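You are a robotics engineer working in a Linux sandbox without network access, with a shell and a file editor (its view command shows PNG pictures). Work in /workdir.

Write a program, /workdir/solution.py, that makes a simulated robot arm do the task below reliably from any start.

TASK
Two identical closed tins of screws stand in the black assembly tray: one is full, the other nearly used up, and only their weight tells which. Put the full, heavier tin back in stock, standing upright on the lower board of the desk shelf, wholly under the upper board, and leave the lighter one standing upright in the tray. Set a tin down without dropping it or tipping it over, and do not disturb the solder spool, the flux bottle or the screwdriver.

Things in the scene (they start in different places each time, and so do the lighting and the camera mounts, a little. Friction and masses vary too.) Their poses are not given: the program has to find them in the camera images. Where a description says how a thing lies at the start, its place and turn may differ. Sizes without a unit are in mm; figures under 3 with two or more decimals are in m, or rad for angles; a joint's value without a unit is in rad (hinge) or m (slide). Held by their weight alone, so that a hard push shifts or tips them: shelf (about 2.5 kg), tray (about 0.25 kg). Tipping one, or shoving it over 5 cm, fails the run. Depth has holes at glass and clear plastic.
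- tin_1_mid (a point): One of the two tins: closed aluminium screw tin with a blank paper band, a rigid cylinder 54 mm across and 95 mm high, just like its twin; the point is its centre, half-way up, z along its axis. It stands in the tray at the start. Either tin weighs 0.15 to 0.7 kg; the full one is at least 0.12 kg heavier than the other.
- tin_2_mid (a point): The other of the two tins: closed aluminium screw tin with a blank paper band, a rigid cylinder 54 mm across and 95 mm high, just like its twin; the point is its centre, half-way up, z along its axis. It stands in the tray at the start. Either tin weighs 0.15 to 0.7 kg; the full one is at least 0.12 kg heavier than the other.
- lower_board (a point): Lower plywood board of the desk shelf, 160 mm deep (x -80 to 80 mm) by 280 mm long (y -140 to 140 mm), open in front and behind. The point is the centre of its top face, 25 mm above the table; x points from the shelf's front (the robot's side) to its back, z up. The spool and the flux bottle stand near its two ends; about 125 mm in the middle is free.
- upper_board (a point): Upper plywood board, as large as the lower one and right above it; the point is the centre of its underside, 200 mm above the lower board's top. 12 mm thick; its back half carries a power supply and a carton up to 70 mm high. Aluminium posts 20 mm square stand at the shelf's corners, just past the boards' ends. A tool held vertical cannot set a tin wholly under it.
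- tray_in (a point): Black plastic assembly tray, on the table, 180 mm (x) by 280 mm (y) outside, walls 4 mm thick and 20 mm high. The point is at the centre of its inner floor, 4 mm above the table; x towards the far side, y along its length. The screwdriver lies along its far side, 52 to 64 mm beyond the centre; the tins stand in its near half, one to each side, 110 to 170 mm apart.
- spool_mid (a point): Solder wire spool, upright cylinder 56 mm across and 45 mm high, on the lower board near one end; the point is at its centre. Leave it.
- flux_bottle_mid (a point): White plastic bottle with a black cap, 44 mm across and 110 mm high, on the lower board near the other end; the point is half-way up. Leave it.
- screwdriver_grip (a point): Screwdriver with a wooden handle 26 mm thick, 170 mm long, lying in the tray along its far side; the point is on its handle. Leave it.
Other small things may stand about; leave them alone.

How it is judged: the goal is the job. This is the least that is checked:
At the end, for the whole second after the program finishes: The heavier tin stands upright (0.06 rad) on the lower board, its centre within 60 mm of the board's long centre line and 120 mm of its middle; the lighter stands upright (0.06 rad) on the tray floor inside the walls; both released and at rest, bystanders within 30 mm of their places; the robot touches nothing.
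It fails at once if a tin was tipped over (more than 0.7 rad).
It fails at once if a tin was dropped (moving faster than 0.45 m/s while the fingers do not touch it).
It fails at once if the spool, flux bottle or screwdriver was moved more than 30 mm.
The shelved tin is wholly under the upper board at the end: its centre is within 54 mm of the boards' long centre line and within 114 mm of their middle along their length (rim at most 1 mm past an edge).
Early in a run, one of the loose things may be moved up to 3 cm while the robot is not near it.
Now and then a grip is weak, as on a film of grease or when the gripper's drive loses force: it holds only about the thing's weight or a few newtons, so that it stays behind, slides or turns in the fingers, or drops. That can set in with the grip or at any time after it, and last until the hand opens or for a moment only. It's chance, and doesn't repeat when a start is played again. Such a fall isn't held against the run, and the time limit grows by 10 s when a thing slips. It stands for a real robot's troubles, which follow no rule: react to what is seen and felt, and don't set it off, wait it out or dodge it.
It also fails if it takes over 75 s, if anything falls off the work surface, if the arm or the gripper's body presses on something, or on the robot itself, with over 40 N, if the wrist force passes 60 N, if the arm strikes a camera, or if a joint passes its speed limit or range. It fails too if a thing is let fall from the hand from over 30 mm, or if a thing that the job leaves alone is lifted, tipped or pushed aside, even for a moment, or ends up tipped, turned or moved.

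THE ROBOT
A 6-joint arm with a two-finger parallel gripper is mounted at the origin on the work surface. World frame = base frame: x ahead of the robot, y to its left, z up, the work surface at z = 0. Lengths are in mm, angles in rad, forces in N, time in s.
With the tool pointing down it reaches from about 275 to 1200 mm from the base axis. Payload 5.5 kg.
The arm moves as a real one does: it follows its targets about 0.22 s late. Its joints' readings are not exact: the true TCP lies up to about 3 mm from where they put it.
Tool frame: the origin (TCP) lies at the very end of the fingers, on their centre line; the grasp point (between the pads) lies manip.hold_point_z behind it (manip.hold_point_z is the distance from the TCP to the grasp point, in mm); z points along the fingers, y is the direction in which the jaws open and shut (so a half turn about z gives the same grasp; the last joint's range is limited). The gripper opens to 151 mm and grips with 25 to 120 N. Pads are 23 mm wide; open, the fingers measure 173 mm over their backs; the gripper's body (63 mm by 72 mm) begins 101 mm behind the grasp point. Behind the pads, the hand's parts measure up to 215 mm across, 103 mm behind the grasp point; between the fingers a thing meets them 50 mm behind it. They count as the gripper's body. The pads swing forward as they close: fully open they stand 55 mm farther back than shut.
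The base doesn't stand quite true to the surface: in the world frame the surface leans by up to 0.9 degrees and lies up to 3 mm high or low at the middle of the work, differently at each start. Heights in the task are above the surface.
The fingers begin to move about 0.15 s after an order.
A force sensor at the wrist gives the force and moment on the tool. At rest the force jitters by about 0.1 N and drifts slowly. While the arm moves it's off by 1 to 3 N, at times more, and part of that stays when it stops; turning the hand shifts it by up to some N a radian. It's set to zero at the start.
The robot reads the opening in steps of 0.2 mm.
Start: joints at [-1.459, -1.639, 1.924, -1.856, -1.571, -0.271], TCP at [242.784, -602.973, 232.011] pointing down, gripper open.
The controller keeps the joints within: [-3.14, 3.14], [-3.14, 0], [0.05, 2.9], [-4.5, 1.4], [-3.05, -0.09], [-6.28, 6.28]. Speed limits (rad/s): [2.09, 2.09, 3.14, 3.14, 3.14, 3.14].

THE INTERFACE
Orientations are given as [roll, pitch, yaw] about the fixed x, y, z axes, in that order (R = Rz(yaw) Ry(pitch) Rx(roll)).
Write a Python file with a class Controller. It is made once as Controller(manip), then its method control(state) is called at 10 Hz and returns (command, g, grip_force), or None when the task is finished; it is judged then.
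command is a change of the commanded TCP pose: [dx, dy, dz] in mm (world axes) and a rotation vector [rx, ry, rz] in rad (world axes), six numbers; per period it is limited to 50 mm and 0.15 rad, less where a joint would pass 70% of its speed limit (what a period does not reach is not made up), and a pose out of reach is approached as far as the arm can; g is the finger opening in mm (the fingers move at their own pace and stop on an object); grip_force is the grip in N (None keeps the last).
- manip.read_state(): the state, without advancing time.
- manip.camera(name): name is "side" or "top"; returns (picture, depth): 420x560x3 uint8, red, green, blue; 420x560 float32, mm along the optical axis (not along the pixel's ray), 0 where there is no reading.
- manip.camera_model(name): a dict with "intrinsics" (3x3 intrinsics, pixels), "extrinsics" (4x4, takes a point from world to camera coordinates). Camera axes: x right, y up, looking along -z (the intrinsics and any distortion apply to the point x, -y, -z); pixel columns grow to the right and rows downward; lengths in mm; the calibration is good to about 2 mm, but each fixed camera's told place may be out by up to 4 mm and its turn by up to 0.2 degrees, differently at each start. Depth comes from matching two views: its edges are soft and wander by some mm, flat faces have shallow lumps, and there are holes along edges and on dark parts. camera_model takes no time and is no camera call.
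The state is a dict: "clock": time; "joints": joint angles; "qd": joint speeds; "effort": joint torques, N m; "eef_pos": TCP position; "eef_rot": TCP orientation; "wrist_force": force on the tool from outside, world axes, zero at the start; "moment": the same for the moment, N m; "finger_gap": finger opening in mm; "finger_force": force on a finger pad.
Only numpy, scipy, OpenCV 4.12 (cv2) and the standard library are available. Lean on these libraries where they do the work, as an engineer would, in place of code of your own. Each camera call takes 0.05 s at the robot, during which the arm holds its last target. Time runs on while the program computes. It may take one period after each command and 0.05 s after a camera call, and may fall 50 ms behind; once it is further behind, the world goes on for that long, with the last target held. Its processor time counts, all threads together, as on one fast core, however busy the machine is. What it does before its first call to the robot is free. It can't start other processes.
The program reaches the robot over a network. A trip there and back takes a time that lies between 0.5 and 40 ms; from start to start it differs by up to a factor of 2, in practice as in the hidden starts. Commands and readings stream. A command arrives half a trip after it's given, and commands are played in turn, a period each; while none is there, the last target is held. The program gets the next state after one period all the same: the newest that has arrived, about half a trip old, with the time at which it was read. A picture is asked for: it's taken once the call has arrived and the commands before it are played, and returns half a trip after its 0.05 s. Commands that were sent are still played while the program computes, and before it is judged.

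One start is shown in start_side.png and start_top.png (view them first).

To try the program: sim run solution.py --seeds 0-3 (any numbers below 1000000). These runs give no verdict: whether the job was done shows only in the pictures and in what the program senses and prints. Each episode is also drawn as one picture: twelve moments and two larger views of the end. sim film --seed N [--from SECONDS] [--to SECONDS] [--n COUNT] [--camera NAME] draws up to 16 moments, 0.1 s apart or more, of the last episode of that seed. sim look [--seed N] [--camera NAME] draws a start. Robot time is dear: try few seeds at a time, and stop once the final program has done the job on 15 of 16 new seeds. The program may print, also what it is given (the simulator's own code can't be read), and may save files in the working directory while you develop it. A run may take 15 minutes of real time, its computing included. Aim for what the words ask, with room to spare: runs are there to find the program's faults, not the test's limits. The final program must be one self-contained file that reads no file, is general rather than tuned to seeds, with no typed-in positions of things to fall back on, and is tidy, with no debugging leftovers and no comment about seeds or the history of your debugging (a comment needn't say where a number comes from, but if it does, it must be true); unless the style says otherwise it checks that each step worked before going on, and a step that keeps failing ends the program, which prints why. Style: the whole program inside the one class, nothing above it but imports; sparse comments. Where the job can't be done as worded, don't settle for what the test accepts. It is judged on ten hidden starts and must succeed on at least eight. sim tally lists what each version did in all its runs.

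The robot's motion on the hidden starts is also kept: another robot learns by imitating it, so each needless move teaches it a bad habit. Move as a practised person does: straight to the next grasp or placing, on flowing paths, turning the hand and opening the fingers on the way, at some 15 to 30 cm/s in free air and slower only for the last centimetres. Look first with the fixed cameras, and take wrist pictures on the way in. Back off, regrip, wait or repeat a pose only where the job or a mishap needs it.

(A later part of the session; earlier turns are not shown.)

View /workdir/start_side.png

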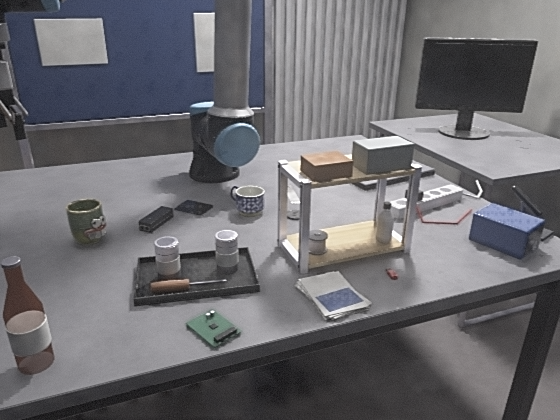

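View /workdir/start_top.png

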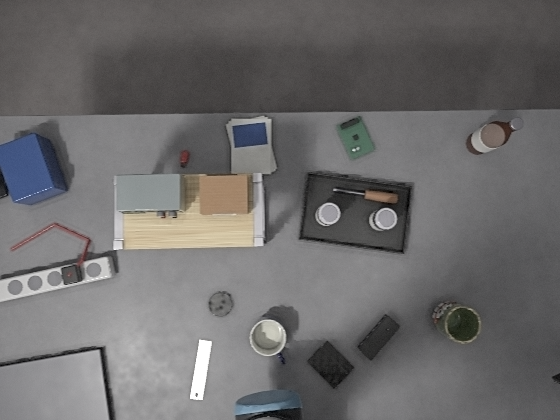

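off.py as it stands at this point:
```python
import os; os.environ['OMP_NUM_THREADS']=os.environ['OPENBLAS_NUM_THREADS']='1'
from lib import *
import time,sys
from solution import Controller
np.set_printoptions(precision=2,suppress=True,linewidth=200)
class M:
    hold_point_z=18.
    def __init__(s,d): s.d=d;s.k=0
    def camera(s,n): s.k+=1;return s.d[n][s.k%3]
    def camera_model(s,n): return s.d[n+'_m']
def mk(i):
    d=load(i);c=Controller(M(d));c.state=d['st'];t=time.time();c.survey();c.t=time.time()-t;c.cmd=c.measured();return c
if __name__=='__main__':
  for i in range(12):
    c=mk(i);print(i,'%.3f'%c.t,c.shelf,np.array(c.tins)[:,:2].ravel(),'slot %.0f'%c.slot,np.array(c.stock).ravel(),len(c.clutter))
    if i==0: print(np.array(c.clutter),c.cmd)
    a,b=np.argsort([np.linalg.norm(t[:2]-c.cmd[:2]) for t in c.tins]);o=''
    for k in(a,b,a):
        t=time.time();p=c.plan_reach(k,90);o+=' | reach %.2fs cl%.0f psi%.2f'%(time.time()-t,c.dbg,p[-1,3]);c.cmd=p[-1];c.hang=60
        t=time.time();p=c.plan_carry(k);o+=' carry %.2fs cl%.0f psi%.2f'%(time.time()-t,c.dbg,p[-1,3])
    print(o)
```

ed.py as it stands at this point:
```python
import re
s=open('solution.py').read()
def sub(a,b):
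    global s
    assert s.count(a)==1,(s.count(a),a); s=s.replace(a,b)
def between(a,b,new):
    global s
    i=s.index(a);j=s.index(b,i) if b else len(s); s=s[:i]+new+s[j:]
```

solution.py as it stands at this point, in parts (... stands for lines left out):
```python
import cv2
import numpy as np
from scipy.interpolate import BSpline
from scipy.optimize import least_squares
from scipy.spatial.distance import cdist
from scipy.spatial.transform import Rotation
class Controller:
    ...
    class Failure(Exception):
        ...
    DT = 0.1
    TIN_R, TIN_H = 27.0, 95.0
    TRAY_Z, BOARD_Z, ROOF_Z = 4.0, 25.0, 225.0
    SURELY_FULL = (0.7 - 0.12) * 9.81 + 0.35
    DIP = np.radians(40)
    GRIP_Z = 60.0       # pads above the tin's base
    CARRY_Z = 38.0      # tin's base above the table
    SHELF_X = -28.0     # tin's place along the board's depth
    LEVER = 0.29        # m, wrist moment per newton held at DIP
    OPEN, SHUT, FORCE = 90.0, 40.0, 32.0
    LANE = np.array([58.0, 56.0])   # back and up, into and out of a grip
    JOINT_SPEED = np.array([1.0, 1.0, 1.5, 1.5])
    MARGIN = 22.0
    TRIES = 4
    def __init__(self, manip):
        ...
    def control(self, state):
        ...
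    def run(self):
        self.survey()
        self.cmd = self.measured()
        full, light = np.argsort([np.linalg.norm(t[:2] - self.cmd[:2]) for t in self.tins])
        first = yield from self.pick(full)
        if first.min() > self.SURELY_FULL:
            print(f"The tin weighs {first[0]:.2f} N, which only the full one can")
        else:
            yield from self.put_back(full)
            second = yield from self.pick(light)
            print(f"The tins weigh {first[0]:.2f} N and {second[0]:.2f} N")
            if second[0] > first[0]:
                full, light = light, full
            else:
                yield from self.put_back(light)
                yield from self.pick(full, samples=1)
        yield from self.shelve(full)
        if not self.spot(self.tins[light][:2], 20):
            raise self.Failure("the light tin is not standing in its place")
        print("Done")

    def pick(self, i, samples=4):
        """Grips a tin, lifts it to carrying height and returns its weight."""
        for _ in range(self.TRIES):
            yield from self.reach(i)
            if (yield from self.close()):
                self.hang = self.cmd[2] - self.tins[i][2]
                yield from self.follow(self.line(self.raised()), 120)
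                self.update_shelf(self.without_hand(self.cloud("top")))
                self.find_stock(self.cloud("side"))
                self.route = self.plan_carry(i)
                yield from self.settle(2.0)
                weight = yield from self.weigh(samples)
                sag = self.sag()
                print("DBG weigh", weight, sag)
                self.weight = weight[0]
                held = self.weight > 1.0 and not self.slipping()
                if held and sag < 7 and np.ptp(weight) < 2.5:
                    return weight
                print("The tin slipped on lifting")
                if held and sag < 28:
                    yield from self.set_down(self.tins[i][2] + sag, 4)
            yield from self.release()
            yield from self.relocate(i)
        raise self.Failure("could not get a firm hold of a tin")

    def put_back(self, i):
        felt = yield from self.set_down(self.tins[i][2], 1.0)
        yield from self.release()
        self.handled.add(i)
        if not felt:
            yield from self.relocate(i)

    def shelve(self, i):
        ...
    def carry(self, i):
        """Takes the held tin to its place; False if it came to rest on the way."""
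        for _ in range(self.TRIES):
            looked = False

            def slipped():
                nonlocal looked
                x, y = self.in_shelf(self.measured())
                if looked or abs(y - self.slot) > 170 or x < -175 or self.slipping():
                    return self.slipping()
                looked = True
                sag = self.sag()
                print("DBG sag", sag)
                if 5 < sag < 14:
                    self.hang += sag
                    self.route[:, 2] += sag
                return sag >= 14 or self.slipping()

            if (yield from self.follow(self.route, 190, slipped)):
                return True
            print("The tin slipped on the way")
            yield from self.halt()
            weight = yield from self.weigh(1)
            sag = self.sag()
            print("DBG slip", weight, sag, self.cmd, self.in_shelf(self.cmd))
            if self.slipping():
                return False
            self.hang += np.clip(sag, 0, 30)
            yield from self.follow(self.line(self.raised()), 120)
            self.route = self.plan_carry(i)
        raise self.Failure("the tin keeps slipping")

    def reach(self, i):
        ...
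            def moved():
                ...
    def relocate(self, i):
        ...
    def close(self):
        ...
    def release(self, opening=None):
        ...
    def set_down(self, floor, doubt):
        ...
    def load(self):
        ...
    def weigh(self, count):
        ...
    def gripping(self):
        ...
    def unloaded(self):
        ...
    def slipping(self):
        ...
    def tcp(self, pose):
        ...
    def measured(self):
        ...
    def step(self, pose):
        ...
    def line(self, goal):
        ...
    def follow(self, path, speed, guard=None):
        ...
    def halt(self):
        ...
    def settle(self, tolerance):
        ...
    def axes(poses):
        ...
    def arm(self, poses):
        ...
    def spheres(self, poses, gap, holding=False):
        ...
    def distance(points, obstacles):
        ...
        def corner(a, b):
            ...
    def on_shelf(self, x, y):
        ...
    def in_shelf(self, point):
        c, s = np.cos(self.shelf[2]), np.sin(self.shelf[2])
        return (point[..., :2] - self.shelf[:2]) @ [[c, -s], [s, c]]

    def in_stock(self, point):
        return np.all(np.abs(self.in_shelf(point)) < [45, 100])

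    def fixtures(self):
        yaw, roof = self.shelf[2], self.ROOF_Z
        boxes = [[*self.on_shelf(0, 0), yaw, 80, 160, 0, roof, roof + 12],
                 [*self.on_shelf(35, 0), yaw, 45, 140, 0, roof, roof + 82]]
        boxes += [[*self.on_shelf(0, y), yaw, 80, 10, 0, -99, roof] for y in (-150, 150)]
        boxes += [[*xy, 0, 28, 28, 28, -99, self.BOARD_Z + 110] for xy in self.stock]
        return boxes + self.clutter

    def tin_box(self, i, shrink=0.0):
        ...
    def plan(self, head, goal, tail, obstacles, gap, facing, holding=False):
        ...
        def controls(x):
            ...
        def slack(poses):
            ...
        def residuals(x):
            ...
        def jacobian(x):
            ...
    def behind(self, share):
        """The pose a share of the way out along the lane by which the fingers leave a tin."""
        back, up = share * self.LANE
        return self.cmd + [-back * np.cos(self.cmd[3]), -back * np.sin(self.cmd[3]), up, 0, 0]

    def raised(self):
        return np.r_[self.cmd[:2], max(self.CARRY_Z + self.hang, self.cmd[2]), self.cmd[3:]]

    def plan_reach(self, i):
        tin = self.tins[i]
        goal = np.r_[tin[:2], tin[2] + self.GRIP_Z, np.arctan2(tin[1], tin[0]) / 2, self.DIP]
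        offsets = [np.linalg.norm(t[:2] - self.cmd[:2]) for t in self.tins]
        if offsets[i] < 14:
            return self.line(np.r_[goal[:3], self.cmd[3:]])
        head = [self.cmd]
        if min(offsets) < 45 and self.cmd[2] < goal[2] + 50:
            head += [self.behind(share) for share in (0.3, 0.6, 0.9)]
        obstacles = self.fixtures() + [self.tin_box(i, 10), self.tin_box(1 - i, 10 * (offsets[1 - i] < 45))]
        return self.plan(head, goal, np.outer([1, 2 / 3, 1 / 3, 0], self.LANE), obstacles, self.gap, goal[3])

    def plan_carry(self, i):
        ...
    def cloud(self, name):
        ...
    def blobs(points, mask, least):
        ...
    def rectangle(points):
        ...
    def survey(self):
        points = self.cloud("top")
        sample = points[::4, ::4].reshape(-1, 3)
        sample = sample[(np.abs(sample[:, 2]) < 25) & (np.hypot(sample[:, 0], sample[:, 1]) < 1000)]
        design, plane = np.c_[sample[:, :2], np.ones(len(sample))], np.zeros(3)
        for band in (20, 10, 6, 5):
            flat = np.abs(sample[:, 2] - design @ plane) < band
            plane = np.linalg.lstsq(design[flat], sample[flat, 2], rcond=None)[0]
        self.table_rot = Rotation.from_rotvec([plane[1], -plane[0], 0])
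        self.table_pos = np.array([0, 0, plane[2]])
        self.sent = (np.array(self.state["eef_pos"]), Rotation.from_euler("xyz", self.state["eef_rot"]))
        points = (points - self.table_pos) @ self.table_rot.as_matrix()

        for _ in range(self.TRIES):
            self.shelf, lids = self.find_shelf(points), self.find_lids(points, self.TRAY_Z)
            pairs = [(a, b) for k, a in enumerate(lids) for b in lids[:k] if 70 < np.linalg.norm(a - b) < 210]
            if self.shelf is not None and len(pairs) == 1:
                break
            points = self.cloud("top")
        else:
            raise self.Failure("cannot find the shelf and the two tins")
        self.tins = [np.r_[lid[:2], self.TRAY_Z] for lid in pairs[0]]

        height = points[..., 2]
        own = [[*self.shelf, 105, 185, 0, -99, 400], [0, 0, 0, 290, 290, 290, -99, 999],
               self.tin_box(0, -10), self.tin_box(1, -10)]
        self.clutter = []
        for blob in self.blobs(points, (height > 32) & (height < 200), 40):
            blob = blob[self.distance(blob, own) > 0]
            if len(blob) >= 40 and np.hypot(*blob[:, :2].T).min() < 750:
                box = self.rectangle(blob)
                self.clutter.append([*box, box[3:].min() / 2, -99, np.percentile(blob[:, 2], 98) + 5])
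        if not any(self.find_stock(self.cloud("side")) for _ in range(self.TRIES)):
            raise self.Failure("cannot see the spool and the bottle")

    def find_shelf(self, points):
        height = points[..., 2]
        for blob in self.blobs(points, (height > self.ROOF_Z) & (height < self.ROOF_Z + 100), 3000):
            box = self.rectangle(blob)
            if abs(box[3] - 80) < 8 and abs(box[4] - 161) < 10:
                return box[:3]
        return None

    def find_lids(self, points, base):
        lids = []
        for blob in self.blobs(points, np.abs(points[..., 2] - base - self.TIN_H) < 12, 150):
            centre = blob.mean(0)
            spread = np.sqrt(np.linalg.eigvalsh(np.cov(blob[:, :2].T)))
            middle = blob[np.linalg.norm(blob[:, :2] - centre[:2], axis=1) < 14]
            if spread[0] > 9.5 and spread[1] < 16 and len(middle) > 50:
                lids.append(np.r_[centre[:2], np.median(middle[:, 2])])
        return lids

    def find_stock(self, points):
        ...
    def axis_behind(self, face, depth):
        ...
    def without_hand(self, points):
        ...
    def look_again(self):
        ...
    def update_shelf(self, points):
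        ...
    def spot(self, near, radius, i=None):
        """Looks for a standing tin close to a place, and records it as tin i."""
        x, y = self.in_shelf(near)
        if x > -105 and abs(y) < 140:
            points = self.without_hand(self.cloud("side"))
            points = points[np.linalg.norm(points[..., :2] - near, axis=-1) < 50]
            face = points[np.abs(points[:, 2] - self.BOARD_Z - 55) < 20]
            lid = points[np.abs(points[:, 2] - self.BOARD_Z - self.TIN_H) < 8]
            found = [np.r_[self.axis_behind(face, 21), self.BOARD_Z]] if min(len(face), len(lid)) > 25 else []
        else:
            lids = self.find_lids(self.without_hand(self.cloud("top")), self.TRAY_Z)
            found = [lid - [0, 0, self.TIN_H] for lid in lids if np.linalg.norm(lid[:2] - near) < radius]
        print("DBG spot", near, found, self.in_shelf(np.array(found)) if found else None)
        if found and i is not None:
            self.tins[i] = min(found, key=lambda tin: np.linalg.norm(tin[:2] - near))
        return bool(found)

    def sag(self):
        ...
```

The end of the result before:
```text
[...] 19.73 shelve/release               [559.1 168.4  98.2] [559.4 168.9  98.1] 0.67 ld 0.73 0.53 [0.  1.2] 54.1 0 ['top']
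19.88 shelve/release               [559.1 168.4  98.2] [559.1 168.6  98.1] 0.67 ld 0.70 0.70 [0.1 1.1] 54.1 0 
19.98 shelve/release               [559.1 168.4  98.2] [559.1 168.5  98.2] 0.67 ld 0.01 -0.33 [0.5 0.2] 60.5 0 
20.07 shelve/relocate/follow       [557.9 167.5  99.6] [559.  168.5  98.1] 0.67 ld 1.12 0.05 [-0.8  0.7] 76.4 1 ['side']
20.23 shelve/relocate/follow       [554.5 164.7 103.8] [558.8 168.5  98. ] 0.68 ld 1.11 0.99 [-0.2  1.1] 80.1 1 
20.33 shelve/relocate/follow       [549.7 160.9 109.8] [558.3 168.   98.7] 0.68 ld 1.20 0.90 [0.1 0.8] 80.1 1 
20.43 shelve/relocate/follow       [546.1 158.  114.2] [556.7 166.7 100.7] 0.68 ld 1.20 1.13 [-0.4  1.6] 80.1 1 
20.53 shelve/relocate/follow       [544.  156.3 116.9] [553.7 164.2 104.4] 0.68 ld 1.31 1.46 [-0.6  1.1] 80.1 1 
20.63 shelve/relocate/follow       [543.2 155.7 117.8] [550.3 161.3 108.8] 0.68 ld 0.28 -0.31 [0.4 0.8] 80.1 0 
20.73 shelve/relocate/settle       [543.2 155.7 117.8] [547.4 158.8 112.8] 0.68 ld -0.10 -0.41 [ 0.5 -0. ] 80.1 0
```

```bash
cd /workdir; cat > v4.py <<'E'
from off import *
ims=[]
for i in range(12):
    c=mk(i);P=c.cloud('top');m=np.mean(c.tins,0);h=cv2.blur(np.nan_to_num(P[...,2],nan=12),(3,3))
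    v,u=np.unravel_index(np.nanargmin(np.linalg.norm(P-m,axis=-1)),h.shape)
    im=np.zeros(h.shape+(3,),np.uint8);im[h>6.5]=(100,0,0);im[h>8]=(0,160,0);im[h>10]=(0,255,255);im[h>32]=(0,0,255)
    ims.append(cv2.resize(im[v-60:v+70,u-90:u+90],None,fx=2.5,fy=2.5,interpolation=cv2.INTER_NEAREST))
cv2.imwrite('v.png',np.vstack([np.hstack(ims[i:i+4]) for i in range(0,12,4)]))
E
python3 v4.py
```

View /workdir/v.png

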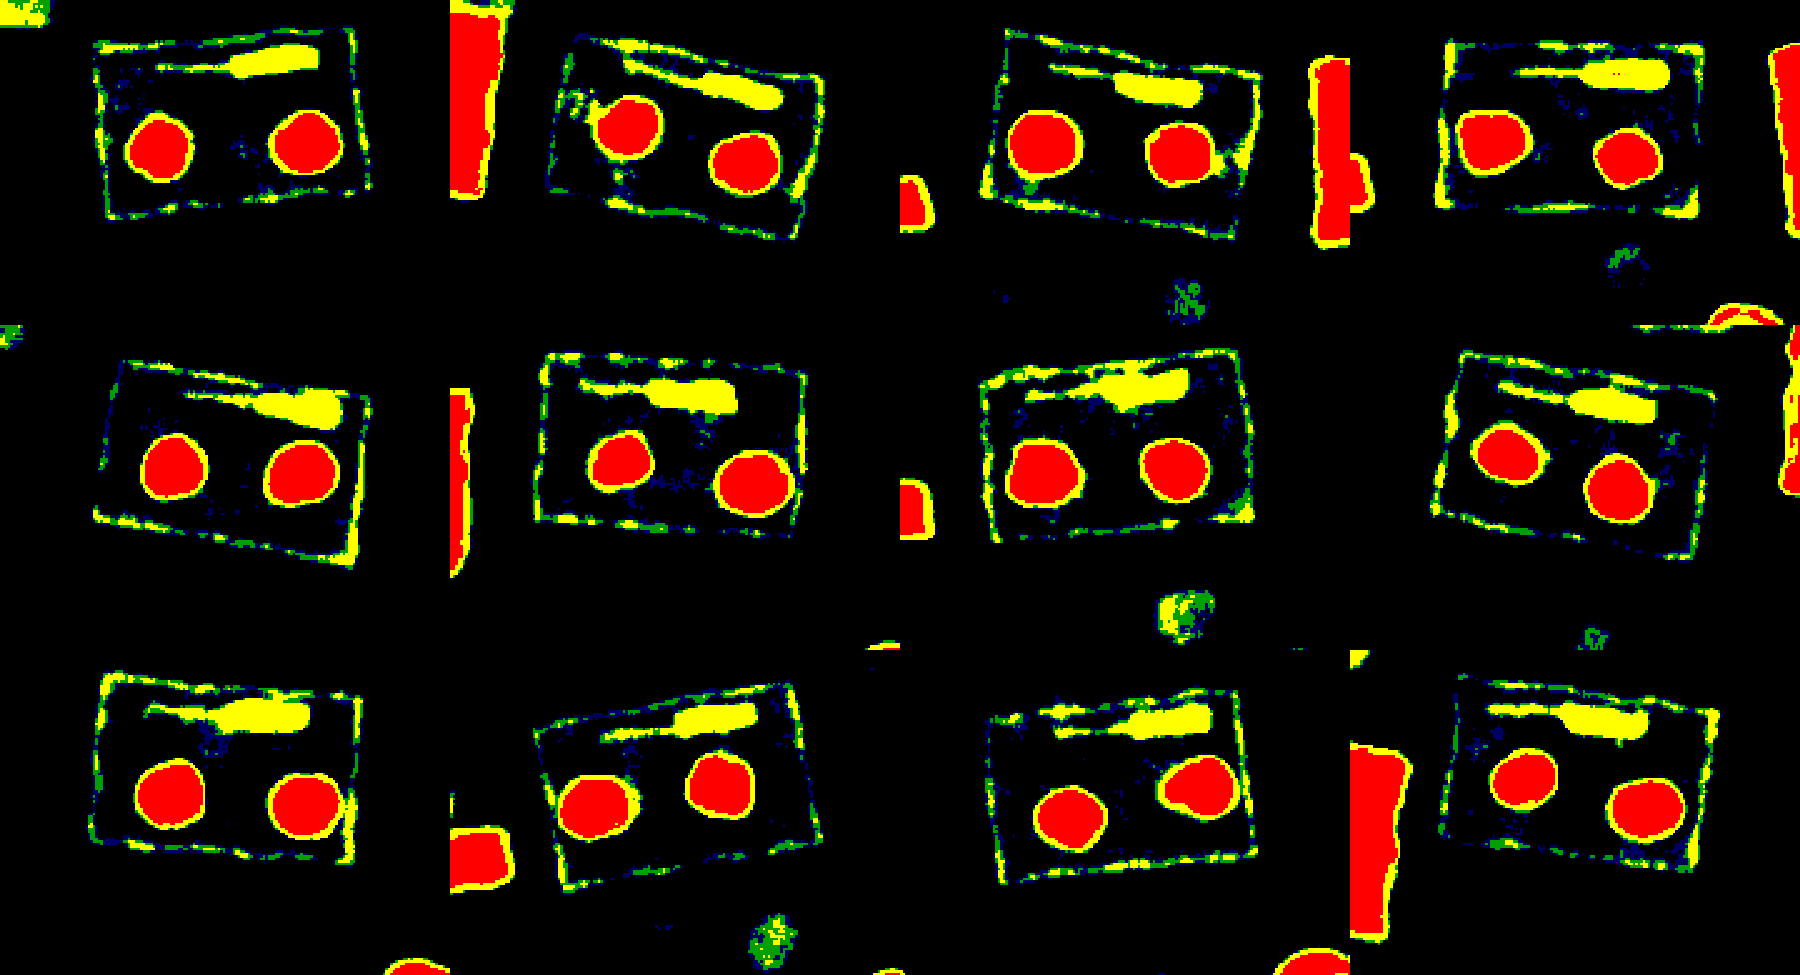

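```bash
cd /workdir; cat > e.py <<'E'
from ed import *
import ed
between('''            weight = yield from self.weigh(1)
            sag = self.sag()
            print("DBG slip"''','''            yield from self.follow(self.line(self.raised()), 120)
            self.route''','''            sag = self.sag()
            print("DBG slip", self.load() - self.tare, sag, self.cmd, self.in_shelf(self.cmd))
            if self.slipping() and self.gripping() and self.cmd[2] - self.hang - sag > 10:
                # Perched on the tray's wall or the board's edge, it would topple if let go there.
                yield from self.follow(self.line(self.footing(i)), 70)
                yield from self.settle(1.5)
                yield from self.weigh(2)
                print("DBG footing", self.load() - self.tare, self.cmd, self.in_shelf(self.cmd))
            if self.slipping():
                return False
            self.hang += np.clip(sag, 0, 30)
''')
sub('''    def plan_reach(''','''    def footing(self, i):
        """The nearest pose with level ground under the tin, preferably along the jaws, which keep it upright."""
        along, across = np.mgrid[-60:61:4, -80:81:4].reshape(2, -1)
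        c, s = np.cos(self.cmd[3]), np.sin(self.cmd[3])
        poses = self.cmd + np.outer(along, [c, s, 0, 0, 0]) + np.outer(across, [-s, c, 0, 0, 0]) + [0, 0, 4, 0, 0]
        x, y = self.in_shelf(poses).T
        if abs(self.in_shelf(self.cmd)[1]) < 140:
            level = (x > -62) | (x < -125)
        else:
            wall = self.distance(poses[:, :3], [[*self.tray, 88, 138, 0, -999, 999]])
            level = np.abs(wall) > self.TIN_R + 9
        centres, radii = self.spheres(poses, 2 * self.TIN_R, True)
        room = (self.distance(centres, self.fixtures() + [self.tin_box(1 - i)]) - radii).min(1)
        cost = np.hypot(3 * along, across) + 500 * ~level + 1000 * (room < 7) + 1000 * (self.arm(poses)[2] < 175)
        return poses[np.argmin(cost)]

    def plan_reach(''')
sub('''        height = points[..., 2]
        own =''','''        self.tray = self.find_tray(points)

        height = points[..., 2]
        own =''')
sub("for lid in pairs[0]]\n\n        self.tray","for lid in pairs[0]]\n        self.tray")
sub('''    def find_lids(''','''    def find_tray(self, points):
        """Fits the tray's outline to the faint ridges that its walls leave in the depth picture."""
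        middle = np.mean(self.tins, axis=0)[:2]
        height = cv2.blur(points[..., 2].astype(np.float32), (3, 3))
        ridge = points[(height > 7) & (height < 14), :2] - middle
        ridge = ridge[np.all(np.abs(ridge) < [170, 210], axis=1)]
        fits = []
        for yaw in np.linspace(-0.4, 0.4, 33):
            turn = Rotation.from_euler("z", yaw).as_matrix()[:2, :2]
            shifts = np.mgrid[-36:37:3.0][:, None] + [30, 0]
            votes = (np.abs(np.abs(ridge @ turn - shifts[:, None]) - [88, 138]) < 4).sum(1)
            fits.append([votes.max(0).sum(), *(middle + turn @ shifts[votes.argmax(0), [0, 1]]), yaw])
        return np.array(max(fits)[1:])

    def find_lids(''')
sub('''                if held and sag < 7 and np.ptp(weight) < 2.5:
''','''                if held and sag < 9 and np.ptp(weight) < 2.5:
                    self.droop = max(sag, 0.0)
''')
sub("self.set_down(self.tins[i][2], 1.0)","self.set_down(self.tins[i][2], 1.0 + self.droop)")
sub('''                if 5 < sag < 14:
                    self.hang += sag
                    self.route[:, 2] += sag
''','''                if 4 < sag < 14:
                    self.hang += sag
                    self.route[:, 2] += sag
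''')
sub('''        if not self.spot(self.tins[light][:2], 20):
''','''        if not self.spot(self.tins[light][:2], 25):
''')
open('solution.py','w').write(ed.s)
E
python3 e.py; cat > v4.py <<'E'
from off import *
ims=[]
for i in range(12):
    c=mk(i);d=load(i);im=d['top'][0][0][:,:,::-1].copy();m=d['top_m']
    B=cv2.boxPoints(((c.tray[0],c.tray[1]),(176,276),np.degrees(c.tray[2])));W=c.table_rot.apply(np.c_[B,[20]*4])+c.table_pos
    C=(np.c_[W,np.ones(4)]@m['extrinsics'].T)[:,:3]*[1,-1,-1];U=C@m['intrinsics'].T;U=U[:,:2]/U[:,2:]
    im=cv2.resize(im,None,fx=2.5,fy=2.5);cv2.polylines(im,[((U+.5)*2.5).astype(np.int32)],True,(0,255,0));u,v=(U.mean(0)*2.5).astype(int)
    ims.append(im[v-130:v+130,u-190:u+190]);print('%.3f'%c.t,end=' ')
cv2.imwrite('v.png',np.vstack([np.hstack(ims[i:i+4]) for i in range(0,12,4)]))
E
python3 v4.py; : > cnt; (cat solution.py wrap.txt inj.txt; echo "FR=[42,55,-98,-80]; EXTRA=1.45") > inj.py; sim run inj.py --seeds 8-11 | grep -v "DBG look"
```

View /workdir/v.png

```text
0.083 0.065 0.062 0.066 0.054 0.074 0.065 0.055 0.064 0.071 0.072 0.068 seed 8: ran (30.04 s)
  peaks (forces smoothed over 0.04 s; joint_speed as a share of its limit): {'wrist_N': 16.76, 'joint_speed': 0.43}
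  printed:
    LOG /workdir/logs/1799218193_24954.pkl
    DBG weigh [5.78876063 5.616389  ] 0.57674512422048
    DBG touch 0.3210592197254556
    DBG weigh [2.08530182 1.93372333] -0.2816291429538751
    The tins weigh 5.79 N and 2.09 N
    DBG touch 0.19028785931681114
    DBG weigh [5.76509932 5.51886725] 1.5598354574981386
    DBG sag 3.383307060374335
    INJECT -80 19.025
    The tin slipped on the way
    DBG slip [0.74660516 0.5462199 ] 13.113639391006643 [559.045549   169.47963641  98.13743254   0.67857875   0.70407293] [-90.69158029 -53.49154117]
    DBG footing [0.79037893 0.57885568] [522.08572215 196.19987592 102.13743254   0.67857875   0.70407293] [-125.23865068  -23.71739252]
    DBG spot [522.08572215 196.19987592] [array([531.66571045, 200.55076599,  -3.16831207])] [[-115.32258777  -20.19913778]]
    DBG weigh [5.72366901 5.65690181] -0.40727415449015325
    DBG sag -1.0335921879758416
    DBG touch -4.725135138018146
    DBG spot [616.96391386 227.93725356] [array([624.76422253, 221.90055261,  25.        ])] [[-20.74278531  -6.8646971 ]]
    DBG spot [ 611.69553831 -178.09030251] [array([ 609.64404297, -176.65182495,    4.42884064])] [[ -69.78859537 -402.67668025]]
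    Done
seed 9: ran (19.23 s)
  peaks (forces smoothed over 0.04 s; joint_speed as a share of its limit): {'wrist_N': 9.05, 'joint_speed': 0.42}
  printed:
    LOG /workdir/logs/1799218193_24955.pkl
    DBG weigh [2.62142351 2.65065053] 0.8724416261692909
    DBG touch 0.3992917884486644
    DBG weigh [5.32932182 5.26319663] 2.113608001312457
    The tins weigh 2.62 N and 5.33 N
    INJECT 55 12.875
    The tin slipped on the way
    DBG slip [0.02526318 0.22723918] 15.658700307150582 [551.0848025  252.27519805  97.12792477   0.71198177   0.70833101] [-43.45716051 462.51453101]
    DBG footing [0.7245931  0.85159563] [551.0848025  252.27519805 101.12792477   0.71198177   0.70833101] [-43.45716051 462.51453101]
    DBG spot [551.0848025  252.27519805] [] None
    DBG spot [551.0848025  252.27519805] [] None
    DBG spot [551.0848025  252.27519805] [] None
    DBG spot [551.0848025  252.27519805] [] None
    Stopped: lost sight of a tin, or it has fallen over
seed 10: ran (21.55 s)
  peaks (forces smoothed over 0.04 s; joint_speed as a share of its limit): {'wrist_N': 14.94, 'joint_speed': 0.43}
  printed:
    LOG /workdir/logs/1799218193_24957.pkl
    DBG weigh [2.06151039 2.18391674] 0.10768067760884037
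    DBG touch 0.1945667189105933
    DBG weigh [4.85646533 4.79938243] 1.806027496149909
    The tins weigh 2.06 N and 4.86 N
    INJECT 42 11.925
    The tin slipped on the way
    DBG slip [-1.72571251 -1.71057432] 40.324537846574486 [5.35135354e+02 3.32570151e+01 1.00457381e+02 5.30908254e-01
     6.98851209e-01] [-125.39255032 -209.77193129]
    DBG spot [535.13535421  33.25701507] [array([536.06542969,  32.40220261,   0.61764526])] [[-124.38146208 -210.529193  ]]
    DBG weigh [4.83250099 4.72711269] 1.2116305137822962
    DBG sag 0.7395879763008679
    DBG touch -2.2710664175980213
    DBG spot [653.69470159 238.43001659] [array([657.52676401, 240.1386428 ,  25.        ])] [[-24.35854124   8.33766064]]
    DBG spot [ 609.76646279 -309.37976502] [array([ 608.97869873, -311.18179321,    4.52854919])] [[ -17.38976649 -545.07229046]]
    Done
seed 11: ran (27.94 s)
  peaks (forces smoothed over 0.04 s; joint_speed as a share of its limit): {'wrist_N': 16.47, 'joint_speed': 0.39}
  printed:
    LOG /workdir/logs/1799218193_24956.pkl
    DBG weigh [5.58668761 5.22194274] 1.4941582901136314
    DBG touch 0.28018328106279
    DBG weigh [2.22321715 2.1450428 ] -0.28452578103545534
    The tins weigh 5.59 N and 2.22 N
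    DBG touch 0.24790488666145905
    DBG weigh [5.58189389 5.46471868] 1.7607463530821406
    DBG sag 1.1346315886684124
    INJECT -98 18.625
    The tin slipped on the way
    DBG slip [2.10197223 2.12766356] 11.66998902880681 [510.19248274  98.23400992  99.59973509  -0.53964316   0.69991467] [-90.04690104 -55.16338428]
    DBG footing [3.57097343 3.47453135] [ 5.43095703e+02  1.29815303e+02  1.03599735e+02 -5.39643155e-01
      6.99914667e-01] [-61.68012915 -19.45167398]
    DBG spot [543.09570302 129.81530335] [array([547.61815898, 119.70057775,  25.        ])] [[-55.8410264  -28.86789196]]
    DBG weigh [5.36819334 5.25734601] 0.0
    DBG sag 0.0
    DBG touch 0.6812485020284527
    DBG spot [578.99906604 143.95943534] [array([580.1529796 , 137.46018573,  25.        ])] [[-25.98421864  -6.90225382]]
    DBG spot [ 648.60155058 -159.14837077] [array([ 651.48590088, -159.90565491,    5.6944046 ])] [[  84.61477064 -292.0034506 ]]
    Done
seed 8 drawn, picture: /workdir/pics/film_29_8.png
seed 9 drawn, picture: /workdir/pics/film_29_9.png
seed 10 drawn, picture: /workdir/pics/film_29_10.png
seed 11 drawn, picture: /workdir/pics/film_29_11.png
4 run
```

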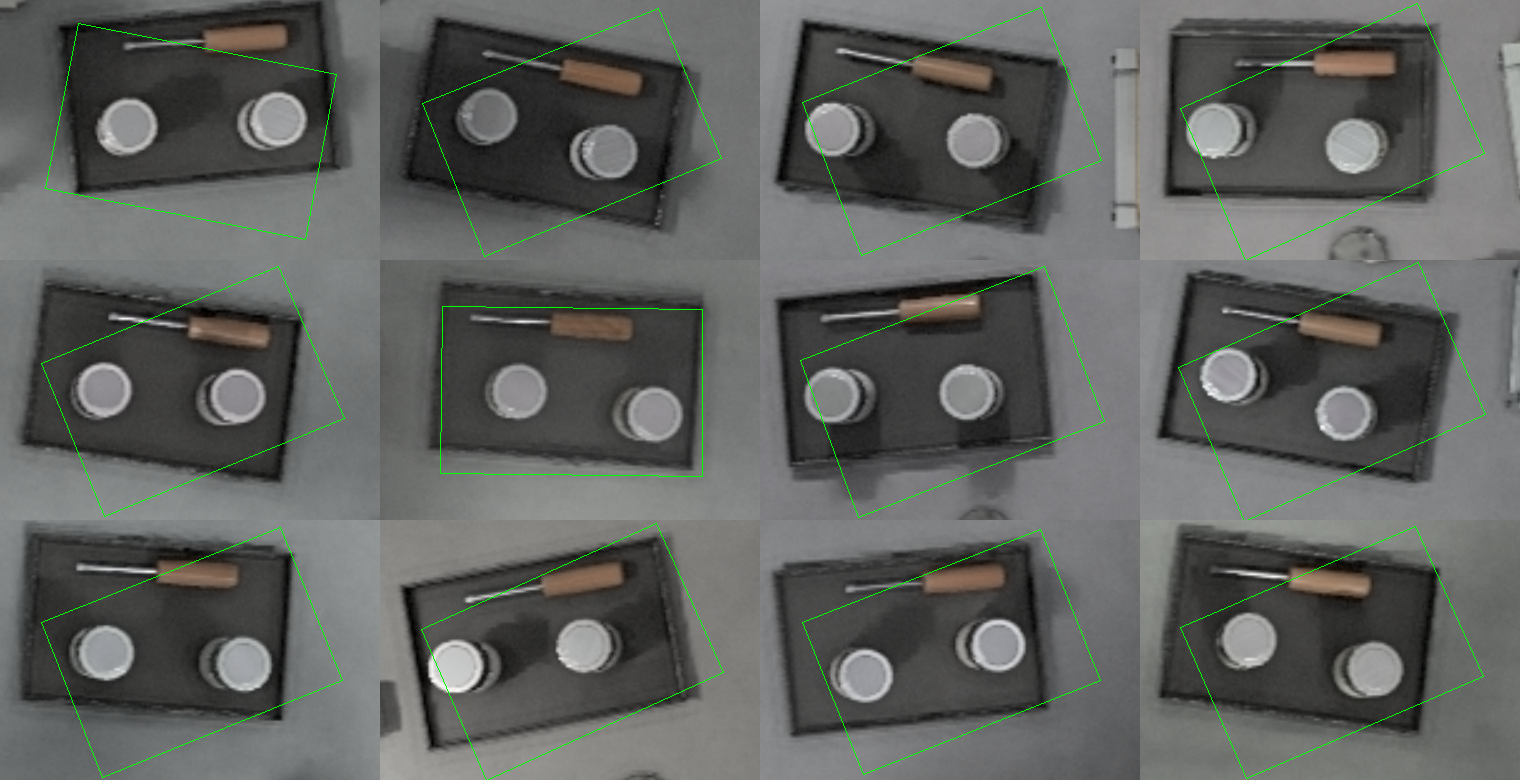

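```bash
cd /workdir; cat > e.py <<'E'
from ed import *
import ed
sub("cv2.blur(points[..., 2].astype(np.float32), (3, 3))","cv2.blur(np.nan_to_num(points[..., 2]), (3, 3))")
sub('''            wall = self.distance(poses[:, :3], [[*self.tray, 88, 138, 0, -999, 999]])
            level = np.abs(wall) > self.TIN_R + 9
''','''            level = np.abs(self.past_wall(poses[:, :3])) > self.TIN_R + 9
''')
sub('''    def fixtures(self):''','''    def past_wall(self, points):
        """Distance from the tray's wall, negative inside."""
        return self.distance(points, [[*self.tray, 88, 138, 0, -999, 999]])

    def fixtures(self):''')
sub('''found = [lid - [0, 0, self.TIN_H] for lid in lids if np.linalg.norm(lid[:2] - near) < radius]''','''found = [np.r_[lid[:2], self.TRAY_Z * (self.past_wall(lid) < 0)]
                     for lid in lids if np.linalg.norm(lid[:2] - near) < radius]''')
open('solution.py','w').write(ed.s)
E
python3 e.py; python3 v4.py
```

View /workdir/v.png

```text
0.237 0.176 0.190 0.162 0.168 0.175 0.199 0.191 0.184 0.200 0.183 0.179
```

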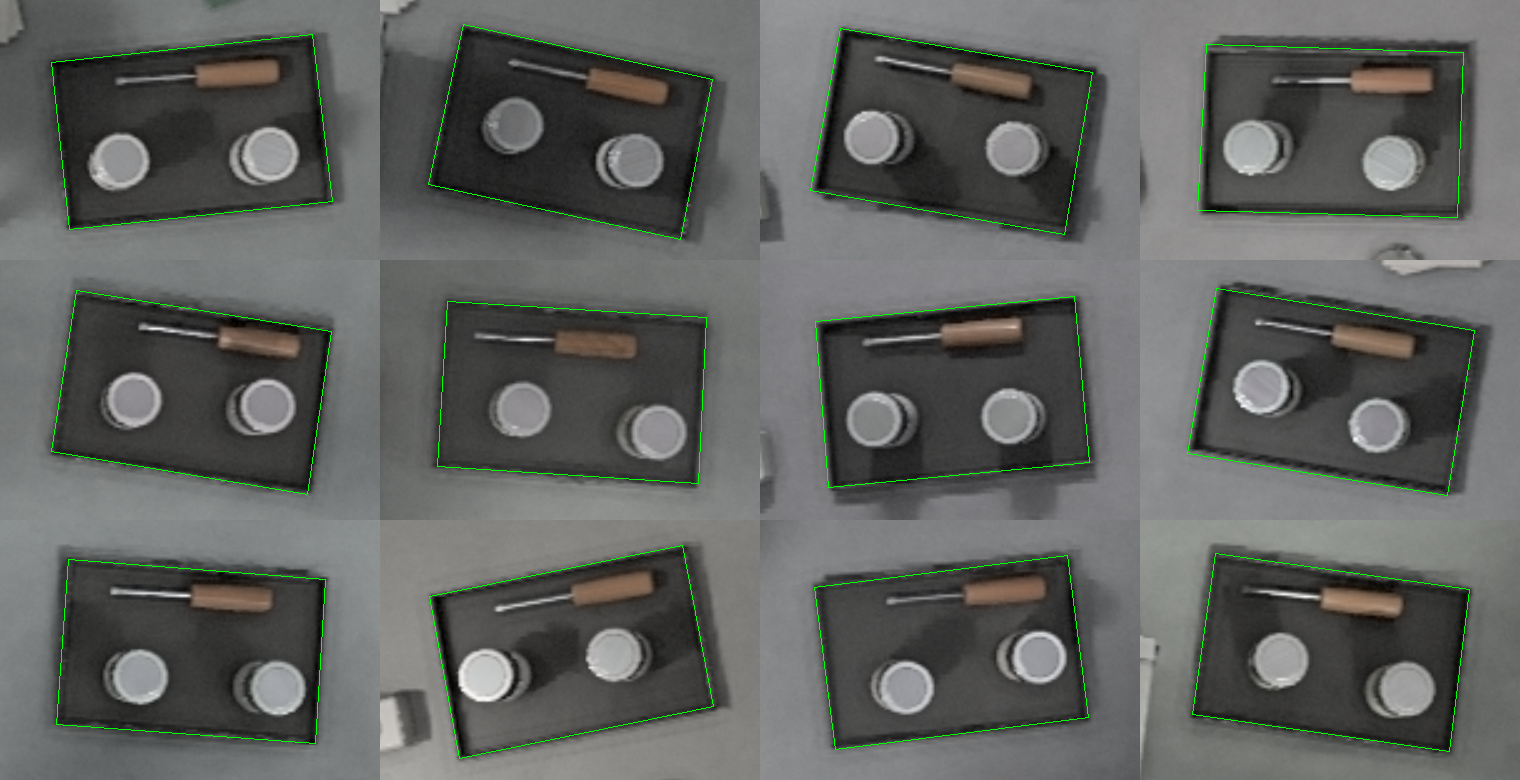

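```bash
cd /workdir; sed -i 's/ridge = ridge\[np.all(np.abs(ridge) < \[170, 210\], axis=1)\]/ridge = ridge[np.all(np.abs(ridge) < [170, 210], axis=1)][::3]/' solution.py
sed -i 's/s.route\[0,0\]-s.cmd\[0\] > s.frac if/s.past_wall(s.cmd[:3]) > s.frac - 100 if/' inj.txt
: > cnt; (cat solution.py wrap.txt inj.txt; echo "FR=[72,86,100,112]; EXTRA=1.45") > inj.py; sim run inj.py --seeds 12-15 | grep -v "DBG look"
```

```text
seed 12: stopped at 15.47 s: the arm or the gripper's body pressed on something with over 40 N (gripper body on tin_1_c0) (15.47 s)
  peaks (forces smoothed over 0.04 s; joint_speed as a share of its limit): {'wrist_N': 41.98, 'joint_speed': 0.43}
  printed:
    LOG /workdir/logs/1799218345_31660.pkl
    DBG weigh [3.71935509 3.47448862] 32.96310376050451
    The tin slipped on lifting
    DBG spot [595.87270245 105.8468212 ] [array([591.67382812, 103.62046051,   4.        ])] [[-106.90696282  310.02453426]]
    DBG weigh [1.50023167 1.98120577] 32.52651516905587
    The tin slipped on lifting
    DBG spot [591.67382812 103.62046051] [array([591.07324219, 106.92534637,   4.        ])] [[-107.87041311  313.24241207]]
    DBG weigh [6.05867451 5.58596687] -0.9932175095022444
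    DBG touch 0.5550368618546457
seed 13: ran (28.46 s)
  peaks (forces smoothed over 0.04 s; joint_speed as a share of its limit): {'wrist_N': 12.6, 'joint_speed': 0.4}
  printed:
    LOG /workdir/logs/1799218345_31662.pkl
    DBG weigh [5.08524091 4.94807732] 0.8424100383498114
    DBG touch 0.5306586103334325
    DBG weigh [2.55870151 2.59742769] -1.1251837090732693
    The tins weigh 5.09 N and 2.56 N
    DBG touch 0.29352206677523895
    DBG weigh [5.04979687 4.95419233] 0.5445655621296623
    INJECT 100 17.8417
    The tin slipped on the way
    DBG slip [-1.99925976 -2.45046039] 17.755183697815994 [ 5.92435079e+02  8.25763266e+01  9.80494354e+01 -3.42199232e-01
      7.00396024e-01] [-66.29301945 282.55341941]
    DBG footing [ 0.12812103 -0.01695189] [ 6.05598824e+02  1.07610619e+02  1.02049435e+02 -3.42199232e-01
      7.00396024e-01] [-55.2095999  308.57567548]
    DBG spot [605.59882428 107.61061932] [array([605.95733643, 102.14328003,   4.        ])] [[-54.40747546 303.15562694]]
    DBG weigh [4.92256624 4.7239723 ] 1.5277133144946902
    DBG sag 1.9097945422923885
    DBG touch 0.9904487457011015
    DBG spot [ 608.14090598 -195.69770671] [array([ 613.53305589, -199.03922615,   25.        ])] [[-22.35387191   3.58783819]]
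    DBG spot [671.96888833 246.86262157] [array([674.0501709 , 240.69329834,   4.        ])] [[  2.18776667 446.78612596]]
    Done
seed 14: ran (17.48 s)
  peaks (forces smoothed over 0.04 s; joint_speed as a share of its limit): {'wrist_N': 8.87, 'joint_speed': 0.49}
  printed:
    LOG /workdir/logs/1799218345_31666.pkl
    DBG weigh [6.4320839 6.0998933] 2.575209639259981
    The tin weighs 6.43 N, which only the full one can
    INJECT 72 7.1667
    The tin slipped on the way
    DBG slip [-1.23680602 -2.04921054] 32.43915301276451 [5.86961916e+02 1.23984466e+02 9.70016857e+01 4.10846843e-01
     7.17347169e-01] [ -7.46003189 308.2609351 ]
    DBG spot [586.96191649 123.98446636] [array([580.06970215, 123.22490692,   4.        ])] [[-14.39388729 308.22631853]]
    DBG weigh [6.22948645 6.3711087 ] 0.4510576177296457
    DBG sag 4.13149439123498
    DBG touch -2.6386023184619205
    DBG spot [ 598.45706433 -181.73862323] [array([ 603.58768814, -183.09027122,   25.        ])] [[-23.03886272   1.13130323]]
    DBG spot [574.24667017 289.02227998] [array([575.72241211, 287.91809082,   4.        ])] [[ -1.49396173 472.47106175]]
    Done
seed 15: ran (21.26 s)
  peaks (forces smoothed over 0.04 s; joint_speed as a share of its limit): {'wrist_N': 15.79, 'joint_speed': 0.43}
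  printed:
    LOG /workdir/logs/1799218345_31669.pkl
    DBG weigh [2.78445589 2.69780254] 0.08305133667153086
    DBG touch 0.24147869399901367
    DBG weigh [5.17415357 5.144168  ] 1.7510029200242911
    The tins weigh 2.78 N and 5.17 N
    INJECT 86 11.2333
    The tin slipped on the way
    DBG slip [2.38449006 2.61193287] 17.452327898708887 [ 5.68021436e+02 -1.09960179e+02  9.74078802e+01  2.14944711e-01
      7.03686609e-01] [ -21.60926346 -283.43561465]
    DBG footing [3.3600807  3.54140453] [ 5.80103209e+02 -1.27793595e+02  1.01407880e+02  2.14944711e-01
      7.03686609e-01] [  -7.34856512 -299.57973069]
    DBG spot [ 580.10320936 -127.79359529] [array([ 603.75439453, -125.13484955,    4.        ])] [[  15.76928251 -293.921762  ]]
    DBG spot [ 603.75439453 -125.13484955] [] None
    DBG spot [ 603.75439453 -125.13484955] [] None
    DBG spot [ 603.75439453 -125.13484955] [] None
    DBG spot [ 603.75439453 -125.13484955] [] None
    Stopped: lost sight of a tin, or it has fallen over
seed 12 drawn, picture: /workdir/pics/film_33_12.png
seed 13 drawn, picture: /workdir/pics/film_33_13.png
seed 14 drawn, picture: /workdir/pics/film_33_14.png
seed 15 drawn, picture: /workdir/pics/film_33_15.png
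4 run
```

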